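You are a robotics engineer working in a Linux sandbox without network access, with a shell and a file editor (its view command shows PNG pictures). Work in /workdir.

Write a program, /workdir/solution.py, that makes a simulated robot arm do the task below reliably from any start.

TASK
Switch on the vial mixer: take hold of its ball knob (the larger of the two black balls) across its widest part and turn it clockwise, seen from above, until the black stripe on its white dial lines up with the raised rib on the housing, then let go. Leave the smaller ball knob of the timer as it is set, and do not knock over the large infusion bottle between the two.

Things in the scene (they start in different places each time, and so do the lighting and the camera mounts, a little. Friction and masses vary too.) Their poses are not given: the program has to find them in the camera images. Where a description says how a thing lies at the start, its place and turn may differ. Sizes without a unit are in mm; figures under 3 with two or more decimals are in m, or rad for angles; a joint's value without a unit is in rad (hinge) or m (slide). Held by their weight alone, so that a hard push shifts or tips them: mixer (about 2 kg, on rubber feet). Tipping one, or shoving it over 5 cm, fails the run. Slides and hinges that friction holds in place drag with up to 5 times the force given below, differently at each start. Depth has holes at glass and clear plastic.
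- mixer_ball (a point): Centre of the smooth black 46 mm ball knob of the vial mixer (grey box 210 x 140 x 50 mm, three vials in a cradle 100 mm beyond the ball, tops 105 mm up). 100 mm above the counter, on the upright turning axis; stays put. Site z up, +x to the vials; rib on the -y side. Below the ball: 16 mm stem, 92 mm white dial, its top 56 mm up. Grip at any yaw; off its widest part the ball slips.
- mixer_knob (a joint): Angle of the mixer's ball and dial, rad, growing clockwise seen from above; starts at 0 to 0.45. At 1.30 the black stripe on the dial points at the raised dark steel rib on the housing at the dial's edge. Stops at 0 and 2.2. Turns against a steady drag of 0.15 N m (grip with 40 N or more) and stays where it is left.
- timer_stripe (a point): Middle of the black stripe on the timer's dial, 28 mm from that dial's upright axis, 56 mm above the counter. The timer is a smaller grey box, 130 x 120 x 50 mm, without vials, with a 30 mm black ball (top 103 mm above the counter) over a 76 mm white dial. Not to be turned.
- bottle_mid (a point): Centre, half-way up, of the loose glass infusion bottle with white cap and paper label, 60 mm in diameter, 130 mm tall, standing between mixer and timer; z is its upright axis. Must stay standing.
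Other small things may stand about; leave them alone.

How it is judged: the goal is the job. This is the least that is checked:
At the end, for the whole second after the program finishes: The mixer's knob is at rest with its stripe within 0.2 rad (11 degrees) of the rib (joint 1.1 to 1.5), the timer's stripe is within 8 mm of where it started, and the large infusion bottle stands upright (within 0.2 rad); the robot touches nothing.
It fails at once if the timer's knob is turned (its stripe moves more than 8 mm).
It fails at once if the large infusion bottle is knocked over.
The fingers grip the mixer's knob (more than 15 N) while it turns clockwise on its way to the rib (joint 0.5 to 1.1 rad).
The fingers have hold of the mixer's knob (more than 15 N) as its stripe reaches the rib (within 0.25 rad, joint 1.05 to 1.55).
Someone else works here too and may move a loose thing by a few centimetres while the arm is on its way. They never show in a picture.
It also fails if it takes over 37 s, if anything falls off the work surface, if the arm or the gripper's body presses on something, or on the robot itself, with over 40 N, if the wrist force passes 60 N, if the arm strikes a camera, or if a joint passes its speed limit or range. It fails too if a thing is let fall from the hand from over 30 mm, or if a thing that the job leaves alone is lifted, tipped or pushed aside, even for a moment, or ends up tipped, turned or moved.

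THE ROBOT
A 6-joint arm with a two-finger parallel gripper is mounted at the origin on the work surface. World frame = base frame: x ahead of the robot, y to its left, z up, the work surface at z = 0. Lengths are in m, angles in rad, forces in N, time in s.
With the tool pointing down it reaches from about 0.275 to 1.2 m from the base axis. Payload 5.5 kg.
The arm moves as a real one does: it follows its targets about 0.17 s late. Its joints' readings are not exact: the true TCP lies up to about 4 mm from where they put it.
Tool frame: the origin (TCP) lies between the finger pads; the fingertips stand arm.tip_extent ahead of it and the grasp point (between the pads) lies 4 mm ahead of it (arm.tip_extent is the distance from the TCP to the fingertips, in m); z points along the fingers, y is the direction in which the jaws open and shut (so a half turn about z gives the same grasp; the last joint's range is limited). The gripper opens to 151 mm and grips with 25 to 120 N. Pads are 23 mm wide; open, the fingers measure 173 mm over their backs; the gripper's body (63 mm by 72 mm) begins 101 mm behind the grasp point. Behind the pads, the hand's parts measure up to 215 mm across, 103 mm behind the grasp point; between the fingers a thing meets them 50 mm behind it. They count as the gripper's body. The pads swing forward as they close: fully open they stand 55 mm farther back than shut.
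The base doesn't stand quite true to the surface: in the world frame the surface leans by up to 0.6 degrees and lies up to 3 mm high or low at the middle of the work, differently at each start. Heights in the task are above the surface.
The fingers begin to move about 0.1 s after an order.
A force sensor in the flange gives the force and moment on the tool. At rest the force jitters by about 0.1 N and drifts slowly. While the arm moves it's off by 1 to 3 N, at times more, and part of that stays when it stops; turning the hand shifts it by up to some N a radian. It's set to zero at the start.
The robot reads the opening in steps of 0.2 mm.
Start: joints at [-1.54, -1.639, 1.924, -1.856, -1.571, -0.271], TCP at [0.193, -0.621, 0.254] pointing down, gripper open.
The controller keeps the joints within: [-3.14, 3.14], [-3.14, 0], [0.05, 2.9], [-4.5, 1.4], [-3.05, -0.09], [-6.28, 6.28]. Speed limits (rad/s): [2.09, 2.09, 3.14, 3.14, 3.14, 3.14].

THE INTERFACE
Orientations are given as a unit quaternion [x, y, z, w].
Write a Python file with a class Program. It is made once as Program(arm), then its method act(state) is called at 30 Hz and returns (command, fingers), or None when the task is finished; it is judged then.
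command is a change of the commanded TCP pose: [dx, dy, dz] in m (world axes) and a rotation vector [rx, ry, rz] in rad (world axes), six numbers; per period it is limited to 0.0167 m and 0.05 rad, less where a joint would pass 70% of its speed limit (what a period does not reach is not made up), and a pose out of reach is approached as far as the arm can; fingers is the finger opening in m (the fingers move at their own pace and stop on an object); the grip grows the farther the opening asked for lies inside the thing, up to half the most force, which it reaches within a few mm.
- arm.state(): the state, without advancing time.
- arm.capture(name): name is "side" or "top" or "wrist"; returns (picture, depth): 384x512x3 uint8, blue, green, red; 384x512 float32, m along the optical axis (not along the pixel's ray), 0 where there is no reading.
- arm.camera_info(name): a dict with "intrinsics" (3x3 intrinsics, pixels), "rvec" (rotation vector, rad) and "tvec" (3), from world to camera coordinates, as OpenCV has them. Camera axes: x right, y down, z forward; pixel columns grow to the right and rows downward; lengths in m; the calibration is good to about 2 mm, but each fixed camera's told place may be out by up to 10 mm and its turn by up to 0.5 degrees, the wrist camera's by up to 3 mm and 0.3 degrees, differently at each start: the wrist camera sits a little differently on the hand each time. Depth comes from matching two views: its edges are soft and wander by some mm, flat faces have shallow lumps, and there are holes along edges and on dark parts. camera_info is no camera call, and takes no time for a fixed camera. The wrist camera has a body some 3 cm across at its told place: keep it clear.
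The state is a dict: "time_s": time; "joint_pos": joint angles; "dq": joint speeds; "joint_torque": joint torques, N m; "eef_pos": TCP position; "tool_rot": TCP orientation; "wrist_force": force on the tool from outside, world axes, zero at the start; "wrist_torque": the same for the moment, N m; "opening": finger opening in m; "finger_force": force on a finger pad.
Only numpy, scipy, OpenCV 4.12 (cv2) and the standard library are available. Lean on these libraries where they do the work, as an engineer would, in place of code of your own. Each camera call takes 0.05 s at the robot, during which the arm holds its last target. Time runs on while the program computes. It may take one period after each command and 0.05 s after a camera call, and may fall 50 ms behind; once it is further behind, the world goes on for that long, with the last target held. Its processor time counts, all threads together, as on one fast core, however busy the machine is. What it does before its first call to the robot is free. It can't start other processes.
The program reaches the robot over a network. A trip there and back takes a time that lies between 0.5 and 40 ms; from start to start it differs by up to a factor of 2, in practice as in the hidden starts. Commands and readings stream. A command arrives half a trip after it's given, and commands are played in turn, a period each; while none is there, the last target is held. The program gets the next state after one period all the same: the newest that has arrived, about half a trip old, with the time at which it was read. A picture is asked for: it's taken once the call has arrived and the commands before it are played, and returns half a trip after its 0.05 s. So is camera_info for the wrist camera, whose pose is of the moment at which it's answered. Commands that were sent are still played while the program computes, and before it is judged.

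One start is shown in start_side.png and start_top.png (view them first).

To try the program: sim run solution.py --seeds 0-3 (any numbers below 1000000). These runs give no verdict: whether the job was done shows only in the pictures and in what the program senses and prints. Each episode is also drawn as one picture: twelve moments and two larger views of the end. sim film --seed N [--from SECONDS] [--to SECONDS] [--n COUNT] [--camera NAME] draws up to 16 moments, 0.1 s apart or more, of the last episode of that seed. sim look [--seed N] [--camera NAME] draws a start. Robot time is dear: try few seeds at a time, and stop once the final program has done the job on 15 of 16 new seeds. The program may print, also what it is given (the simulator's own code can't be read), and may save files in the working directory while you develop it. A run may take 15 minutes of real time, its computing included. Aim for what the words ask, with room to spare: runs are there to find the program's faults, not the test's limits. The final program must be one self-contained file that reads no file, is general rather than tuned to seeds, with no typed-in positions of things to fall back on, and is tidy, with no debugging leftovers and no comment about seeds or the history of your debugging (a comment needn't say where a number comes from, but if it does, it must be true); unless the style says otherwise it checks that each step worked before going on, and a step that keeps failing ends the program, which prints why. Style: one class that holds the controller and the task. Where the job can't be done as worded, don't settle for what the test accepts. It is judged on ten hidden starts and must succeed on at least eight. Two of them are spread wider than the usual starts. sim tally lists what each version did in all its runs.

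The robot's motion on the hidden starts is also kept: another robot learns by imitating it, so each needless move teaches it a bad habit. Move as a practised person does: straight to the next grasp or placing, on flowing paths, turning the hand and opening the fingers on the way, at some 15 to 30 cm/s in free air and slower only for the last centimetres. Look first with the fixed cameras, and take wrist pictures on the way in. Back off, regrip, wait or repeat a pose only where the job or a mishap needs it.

View /workdir/start_side.png

View /workdir/start_top.png

```bash
cd /workdir; ls -la; sim --help; sim run --help; sim look --help; sim film --help; python3 -c "import scipy,cv2,sys;print(scipy.__version__,cv2.__version__,sys.version)"; nproc
```

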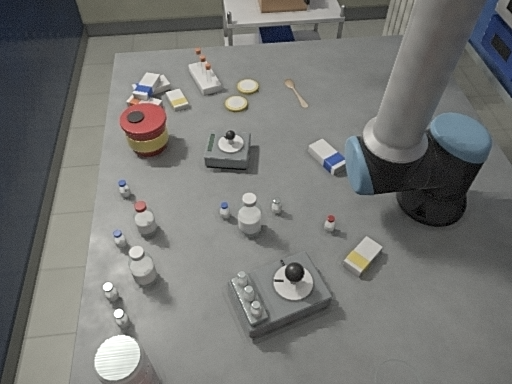

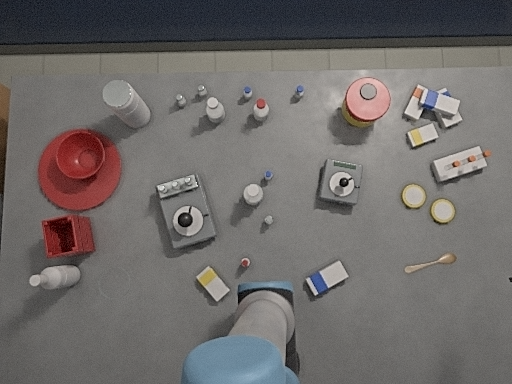

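```text
total 572
drwxr-xr-x  3 agent agent   4096 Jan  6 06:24 .
drwxr-xr-x 23 root  root    4096 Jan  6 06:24 ..
drwxr-xr-x  2 agent agent   4096 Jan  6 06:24 pics
-rw-r--r--  1 agent agent 276876 Jan  1  1970 start_side.png
-rw-r--r--  1 agent agent 294587 Jan  1  1970 start_top.png
usage: sim [-h] {run,look,film,tally} ...

positional arguments:
  {run,look,film,tally}

options:
  -h, --help            show this help message and exit
usage: sim run [-h] [--seeds SEEDS] [--film] program

positional arguments:
  program

options:
  -h, --help     show this help message and exit
  --seeds SEEDS
  --film
usage: sim look [-h] [--seed SEED] [--camera CAMERA]

options:
  -h, --help       show this help message and exit
  --seed SEED
  --camera CAMERA
usage: sim film [-h] [--seed SEED] [--from START] [--to STOP] [--n N]
                [--camera CAMERA]

options:
  -h, --help       show this help message and exit
  --seed SEED
  --from START
  --to STOP
  --n N
  --camera CAMERA
1.16.1 4.12.0 3.13.15 (main, Aug  5 2026, 12:25:43) [GCC 15.3.0]
4
```

```bash
cd /workdir; mkdir -p data; cat > probe.py <<'E'
import numpy as np, pickle, time, os
class Program:
    def __init__(s, arm):
        s.arm=arm
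    def act(s, st):
        a=s.arm
        d={'st':st,'tip':a.tip_extent}
        for n in ('top','side','wrist'):
            d[n]=(a.capture(n),a.camera_info(n))
        print(st,a.tip_extent,[x for x in dir(a) if x[0]!='_'])
        for n in ('top','side','wrist'): print(n,d[n][1])
        pickle.dump(d,open('data/start_%02d.pkl'%len([f for f in os.listdir('data') if f.startswith('start')]),'wb'))
        return None
E
sim run probe.py --seeds 0-0; ls data pics
```

```text
seed 0: ran (1.47 s)
  peaks (forces smoothed over 0.04 s; joint_speed as a share of its limit): {'wrist_N': 0.04, 'joint_speed': 0.0}
  printed:
    {'time_s': 0.0, 'joint_pos': array([-1.54001164, -1.63870626,  1.92422218, -1.85629567, -1.57079986,
           -0.27103035]), 'dq': array([ 1.21410309e-03, -5.85485113e-04, -2.40234272e-03, -1.39726663e-03,
           -1.97769359e-03, -3.78125549e-05]), 'joint_torque': array([-1.73814278e-01, -3.97712664e+01, -4.73432933e+01, -4.56654472e+00,
           -1.14129350e-03,  3.39761990e-03]), 'eef_pos': array([ 0.19319304, -0.62062846,  0.25399946]), 'tool_rot': array([ 8.05373730e-01, -5.92767370e-01, -6.50260459e-06, -5.42904741e-06]), 'wrist_force': array([0., 0., 0.]), 'wrist_torque': array([-3.09023476e-05, -4.34805904e-04,  2.63018613e-04]), 'finger_force': 0.0, 'opening': 0.15091100000000002} 0.022 ['Unreachable', 'camera_info', 'capture', 'state', 'tip_extent']
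    top {'intrinsics': array([[389.87794897,   0.        , 260.26638351],
           [  0.        , 389.87794897, 198.779492  ],
           [  0.        ,   0.        ,   1.        ]]), 'rvec': array([ 2.13013469, -2.15254409,  0.15861195]), 'tvec': array([0.00674986, 0.52165476, 1.17857463])}
    side {'intrinsics': array([[447.31972906,   0.        , 257.31097814],
           [  0.        , 447.31972906, 190.6301879 ],
           [  0.        ,   0.        ,   1.        ]]), 'rvec': array([ 0.09186374,  2.92324655, -1.03238262]), 'tvec': array([0.50414627, 0.04418532, 1.25607898])}
    wrist {'intrinsics': array([[350.48693503,   0.        , 257.70351322],
           [  0.        , 350.48693503, 192.19480401],
           [  0.        ,   0.        ,   1.        ]]), 'rvec': array([-0.45870595,  3.01368496,  0.51386431]), 'tvec': array([-0.01938906,  0.54689257,  0.67497077])}
1 run
data:
start_00.pkl

pics:
```

```bash
cd /workdir; sed -i '/print/d' probe.py; sim run probe.py --seeds 1-11 | grep seed; cat > v.py <<'E'
import pickle,cv2,numpy as np,glob
from scipy.spatial.transform import Rotation as R
fs=sorted(glob.glob('data/start*.pkl'))
D=[pickle.load(open(f,'rb')) for f in fs]
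for n in('top','side'):
    ims=[d[n][0][0] for d in D]
    cv2.imwrite(f'm_{n}.png',np.vstack([np.hstack(ims[i:i+4]) for i in range(0,12,4)]))
d=D[0]
rows=[]
for n in('top','side','wrist'):
    im,z=d[n][0]; c=d[n][1]; K=c['intrinsics']; Rm=R.from_rotvec(c['rvec']).as_matrix()
    print(n,-Rm.T@c['tvec'],Rm[2])
    v,u=np.mgrid[:384,:512]
    P=(np.dstack([(u-K[0,2])/K[0,0]*z,(v-K[1,2])/K[1,1]*z,z])-c['tvec'])@Rm
    h=cv2.applyColorMap(np.clip((P[...,2]+.02)/.17*255,0,255).astype('u1'),cv2.COLORMAP_TURBO);h[z==0]=0
    rows.append(np.hstack([im,h]))
cv2.imwrite('h.png',cv2.resize(np.vstack(rows),None,fx=1.5,fy=1.5))
Rt=R.from_quat(d['st']['tool_rot']).as_matrix()
print(Rt.T@(-Rm.T@c['tvec']-d['st']['eef_pos']),Rt.T@Rm.T,Rt)
E
python3 v.py; ls pics
```

View /workdir/m_top.png

View /workdir/m_side.png

View /workdir/h.png

```text
seed 1: ran (1.47 s)
seed 2: ran (1.47 s)
seed 3: ran (1.47 s)
seed 4: ran (1.48 s)
seed 5: ran (1.48 s)
seed 6: ran (1.47 s)
seed 7: ran (1.48 s)
seed 8: ran (1.47 s)
seed 9: ran (1.47 s)
seed 10: ran (1.47 s)
seed 11: ran (1.47 s)
top [ 0.33832563 -0.00168593  1.24368016] [ 0.15054241  0.00244353 -0.98860053]
side [0.57312837 0.71714549 0.99552822] [-0.05743873 -0.62601137 -0.77769567]
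wrist [ 0.20133179 -0.7119795   0.45563545] [-0.09820649  0.31644151 -0.94351484]
[ 0.0896377   0.01938336 -0.20163753] [[ 2.15260598e-04 -9.43520468e-01 -3.31314172e-01]
 [ 9.99999901e-01  3.31740636e-04 -2.95017575e-04]
 [ 3.88265495e-04 -3.31314076e-01  9.43520446e-01]] [[ 2.97253691e-01 -9.54798535e-01 -4.03772952e-06]
 [-9.54798535e-01 -2.97253691e-01  1.64538880e-05]
 [-1.69103781e-05 -1.03576069e-06 -1.00000000e+00]]
```

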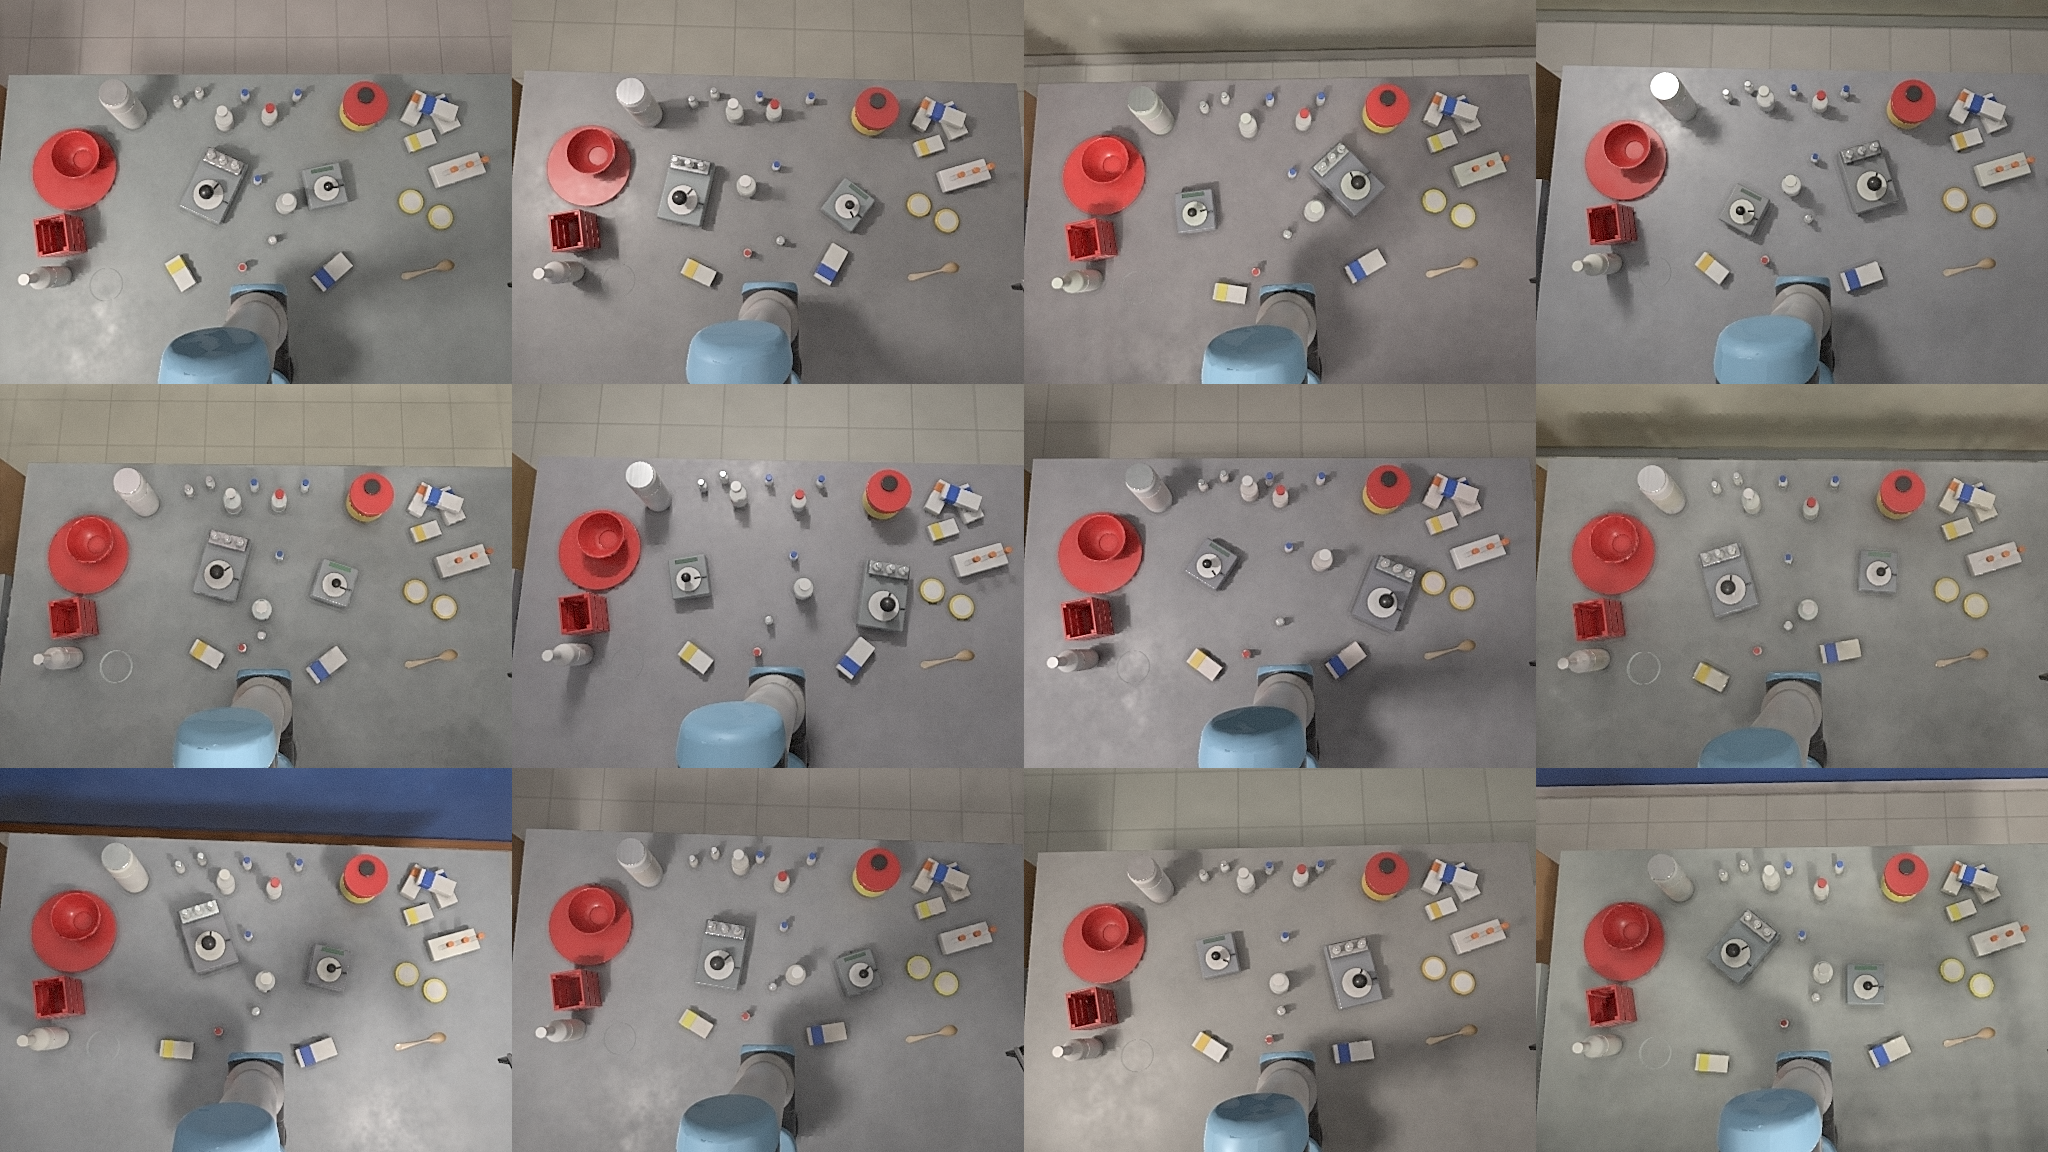

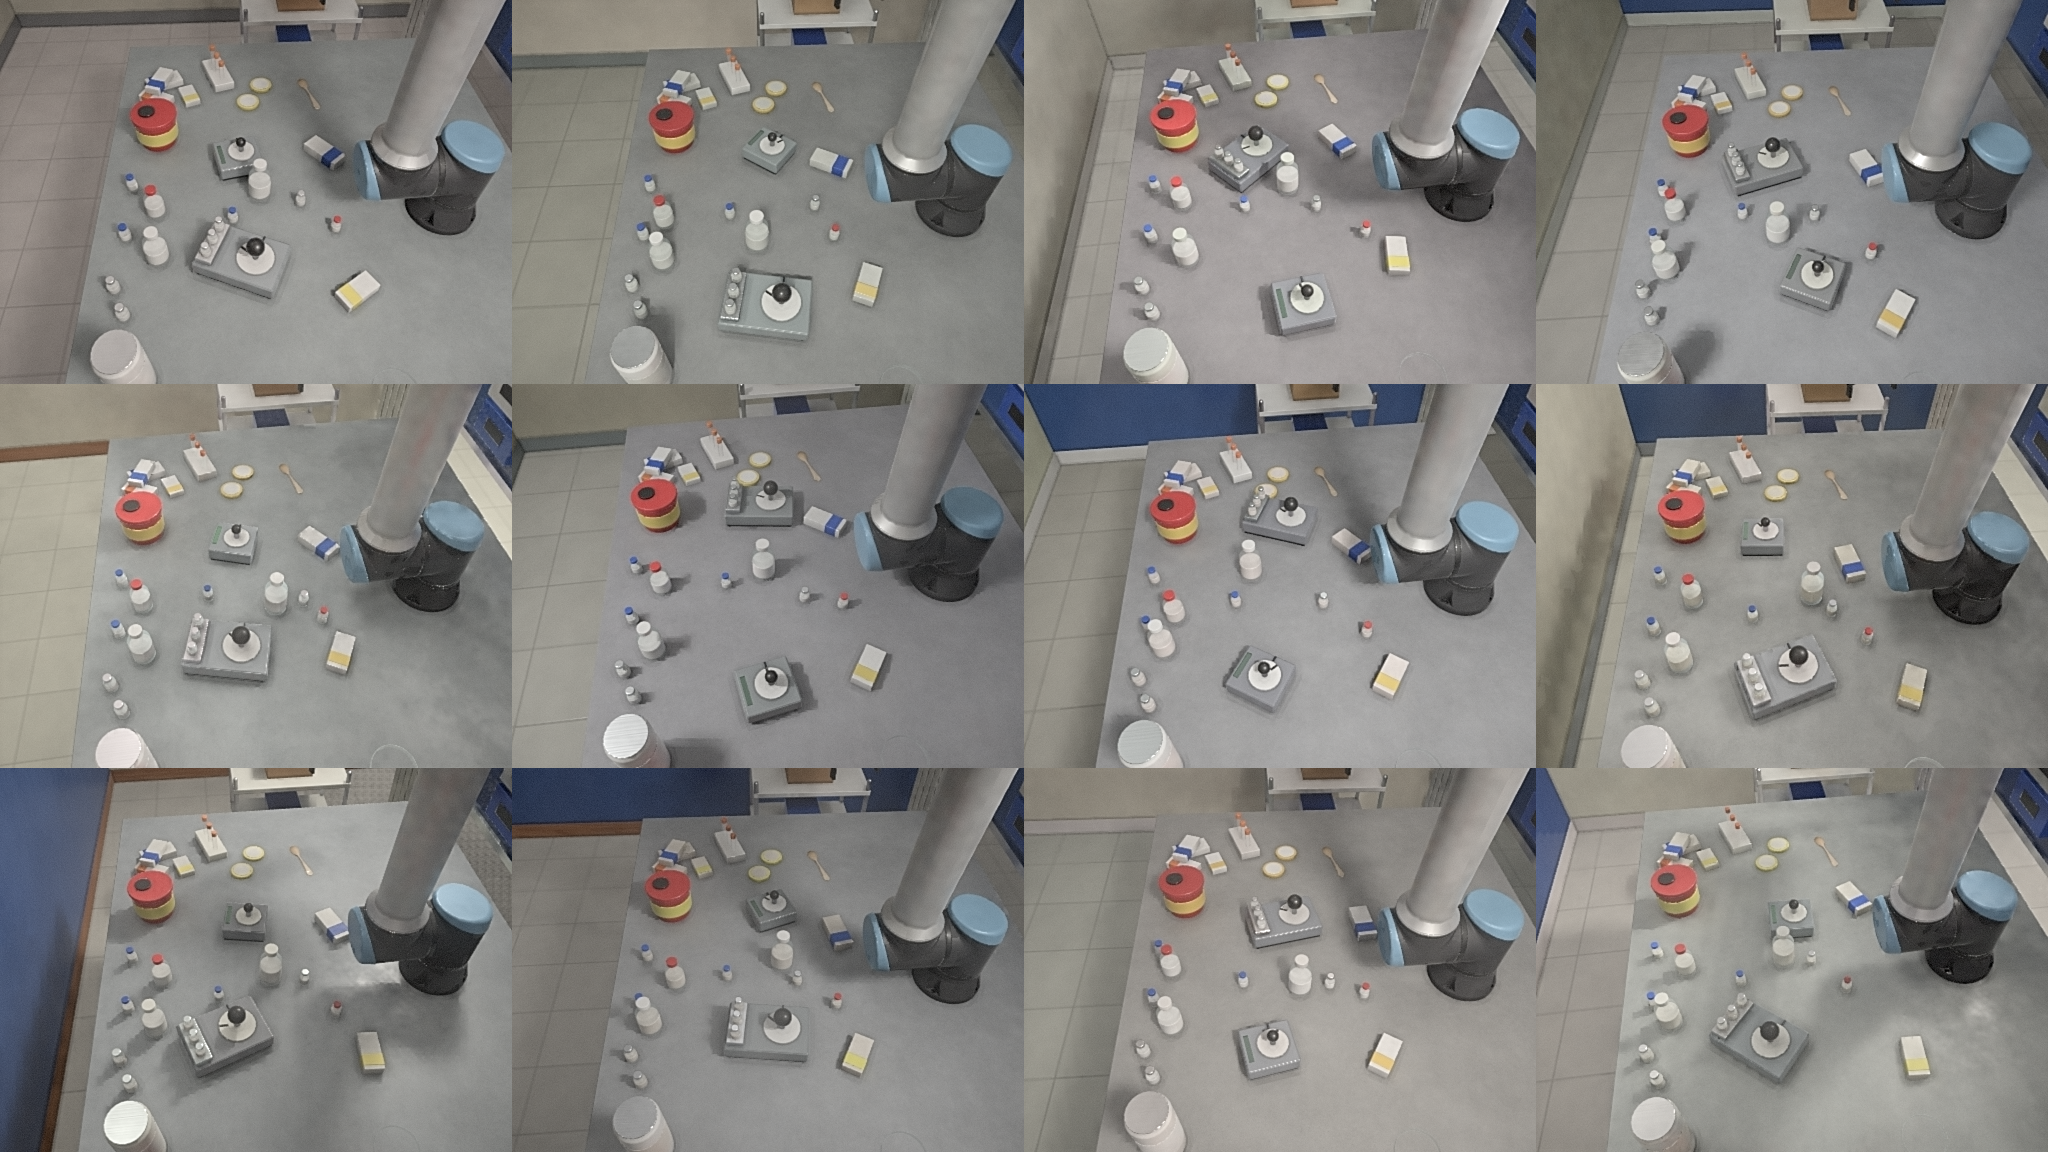

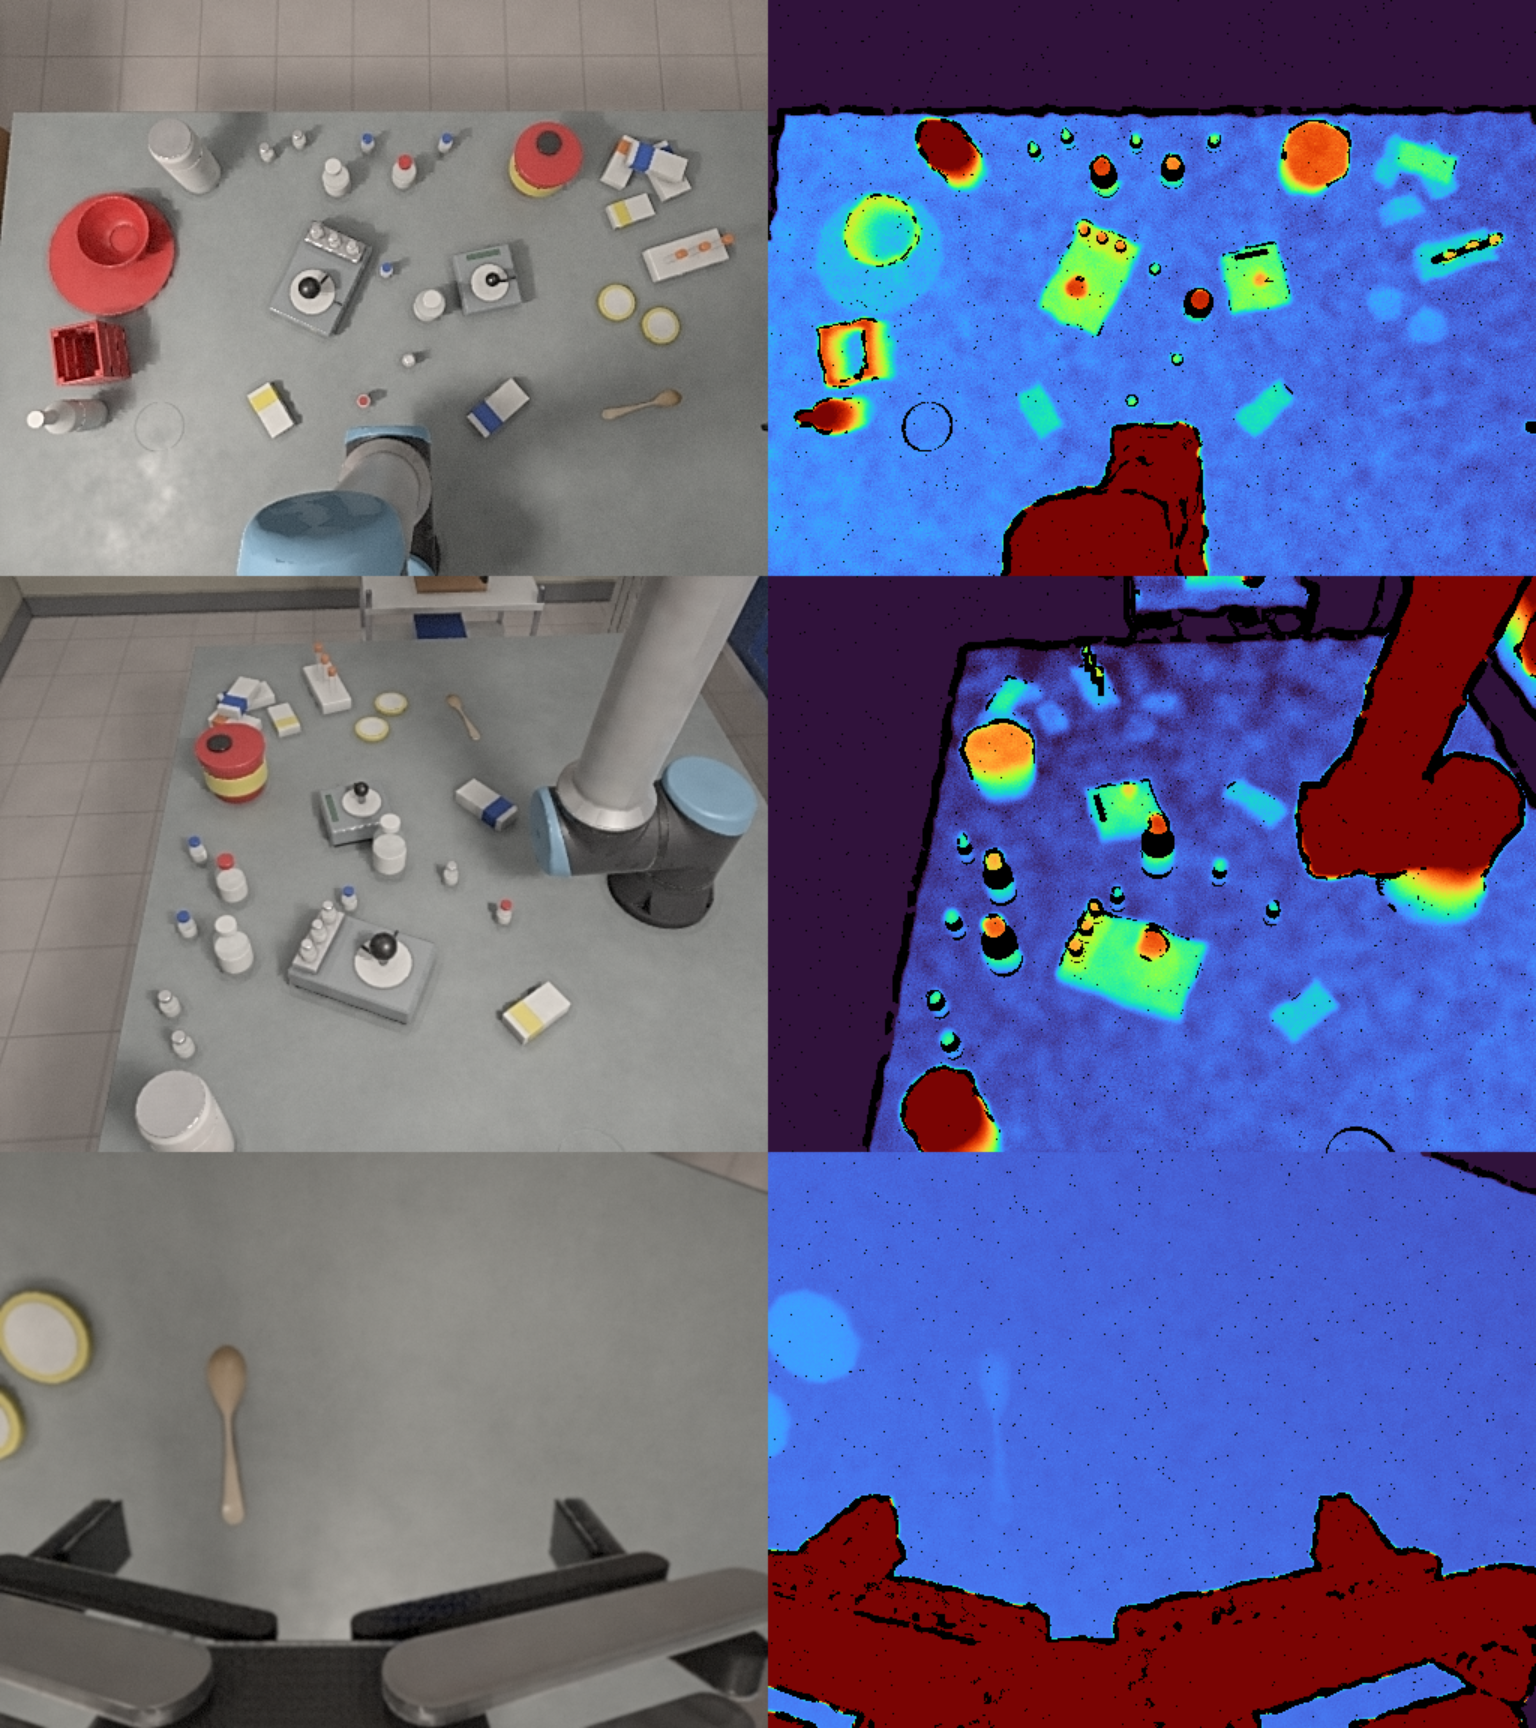

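```bash
cd /workdir; cat > v2.py <<'E'
import pickle,cv2,numpy as np,glob
from scipy.spatial.transform import Rotation as R
fs=sorted(glob.glob('data/start*.pkl'))
D=[pickle.load(open(f,'rb')) for f in fs]
c=[(206,192),(168,198),(334,182),(339,184),(216,188),(375,220),(363,217),(192,203),(208,175),(205,195),(336,212),(196,182)]
ims=[cv2.resize(d['top'][0][0][y-48:y+48,x-48:x+48],None,fx=4,fy=4,interpolation=cv2.INTER_CUBIC) for d,(x,y) in zip(D,c)]
cv2.imwrite('z.png',np.vstack([np.hstack(ims[i:i+4]) for i in range(0,12,4)]))
for d in D[:5]:
    im,z=d['wrist'][0]; c=d['wrist'][1]; K=c['intrinsics']; Rm=R.from_rotvec(c['rvec']).as_matrix()
    v,u=np.mgrid[:384,:512]
    P=(np.dstack([(u-K[0,2])/K[0,0]*z,(v-K[1,2])/K[1,1]*z,z])-c['tvec'])@Rm
    Rt=R.from_quat(d['st']['tool_rot']).as_matrix()
    T=(P-d['st']['eef_pos'])@Rt
    print(Rt.T@(-Rm.T@c['tvec']-d['st']['eef_pos']),K[0,0])
    for s in(1,-1):
        m=(z>0)&(T[...,2]<0.1)&(T[...,2]>-.06)&(T[...,1]*s>0)
        print(np.percentile(T[m],[1,50,99],axis=0).round(4).tolist())
E
python3 v2.py
```

View /workdir/z.png

```text
[ 0.0896377   0.01938336 -0.20163753] 350.4869350288142
[[-0.1283, 0.0444, -0.0597], [0.0046, 0.0784, -0.0469], [0.0113, 0.187, 0.074]]
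[[-0.1433, -0.1752, -0.0597], [0.0025, -0.0732, -0.0474], [0.0109, -0.0653, 0.0615]]
[ 0.08963675  0.01940348 -0.20162856] 350.4869350288142
[[-0.1538, 0.0082, -0.0598], [0.0032, 0.0788, -0.0457], [0.0098, 0.2248, 0.0742]]
[[-0.1009, -0.1583, -0.0596], [0.0022, -0.074, -0.0466], [0.0103, -0.0389, 0.0527]]
[ 0.08962524  0.01938883 -0.20162404] 350.4869350288142
[[-0.168, 0.0469, -0.0596], [0.0039, 0.0764, -0.0468], [0.0113, 0.2399, 0.0862]]
[[-0.0782, -0.1365, -0.0597], [0.0019, -0.0765, -0.0466], [0.0109, -0.0469, 0.0564]]
[ 0.08962708  0.01939699 -0.20162269] 350.4869350288142
[[-0.1617, 0.0466, -0.0598], [0.0065, 0.0784, -0.0473], [0.0129, 0.1903, 0.0794]]
[[-0.1413, -0.1382, -0.0597], [0.0043, -0.0746, -0.0466], [0.0123, -0.0372, 0.0505]]
[ 0.08962795  0.01939361 -0.2016329 ] 350.4869350288142
[[-0.1604, 0.0063, -0.0597], [0.0061, 0.0785, -0.0452], [0.0128, 0.1862, 0.0788]]
[[-0.1236, -0.1768, -0.0597], [0.0046, -0.0749, -0.0443], [0.0121, -0.0421, 0.0704]]
```

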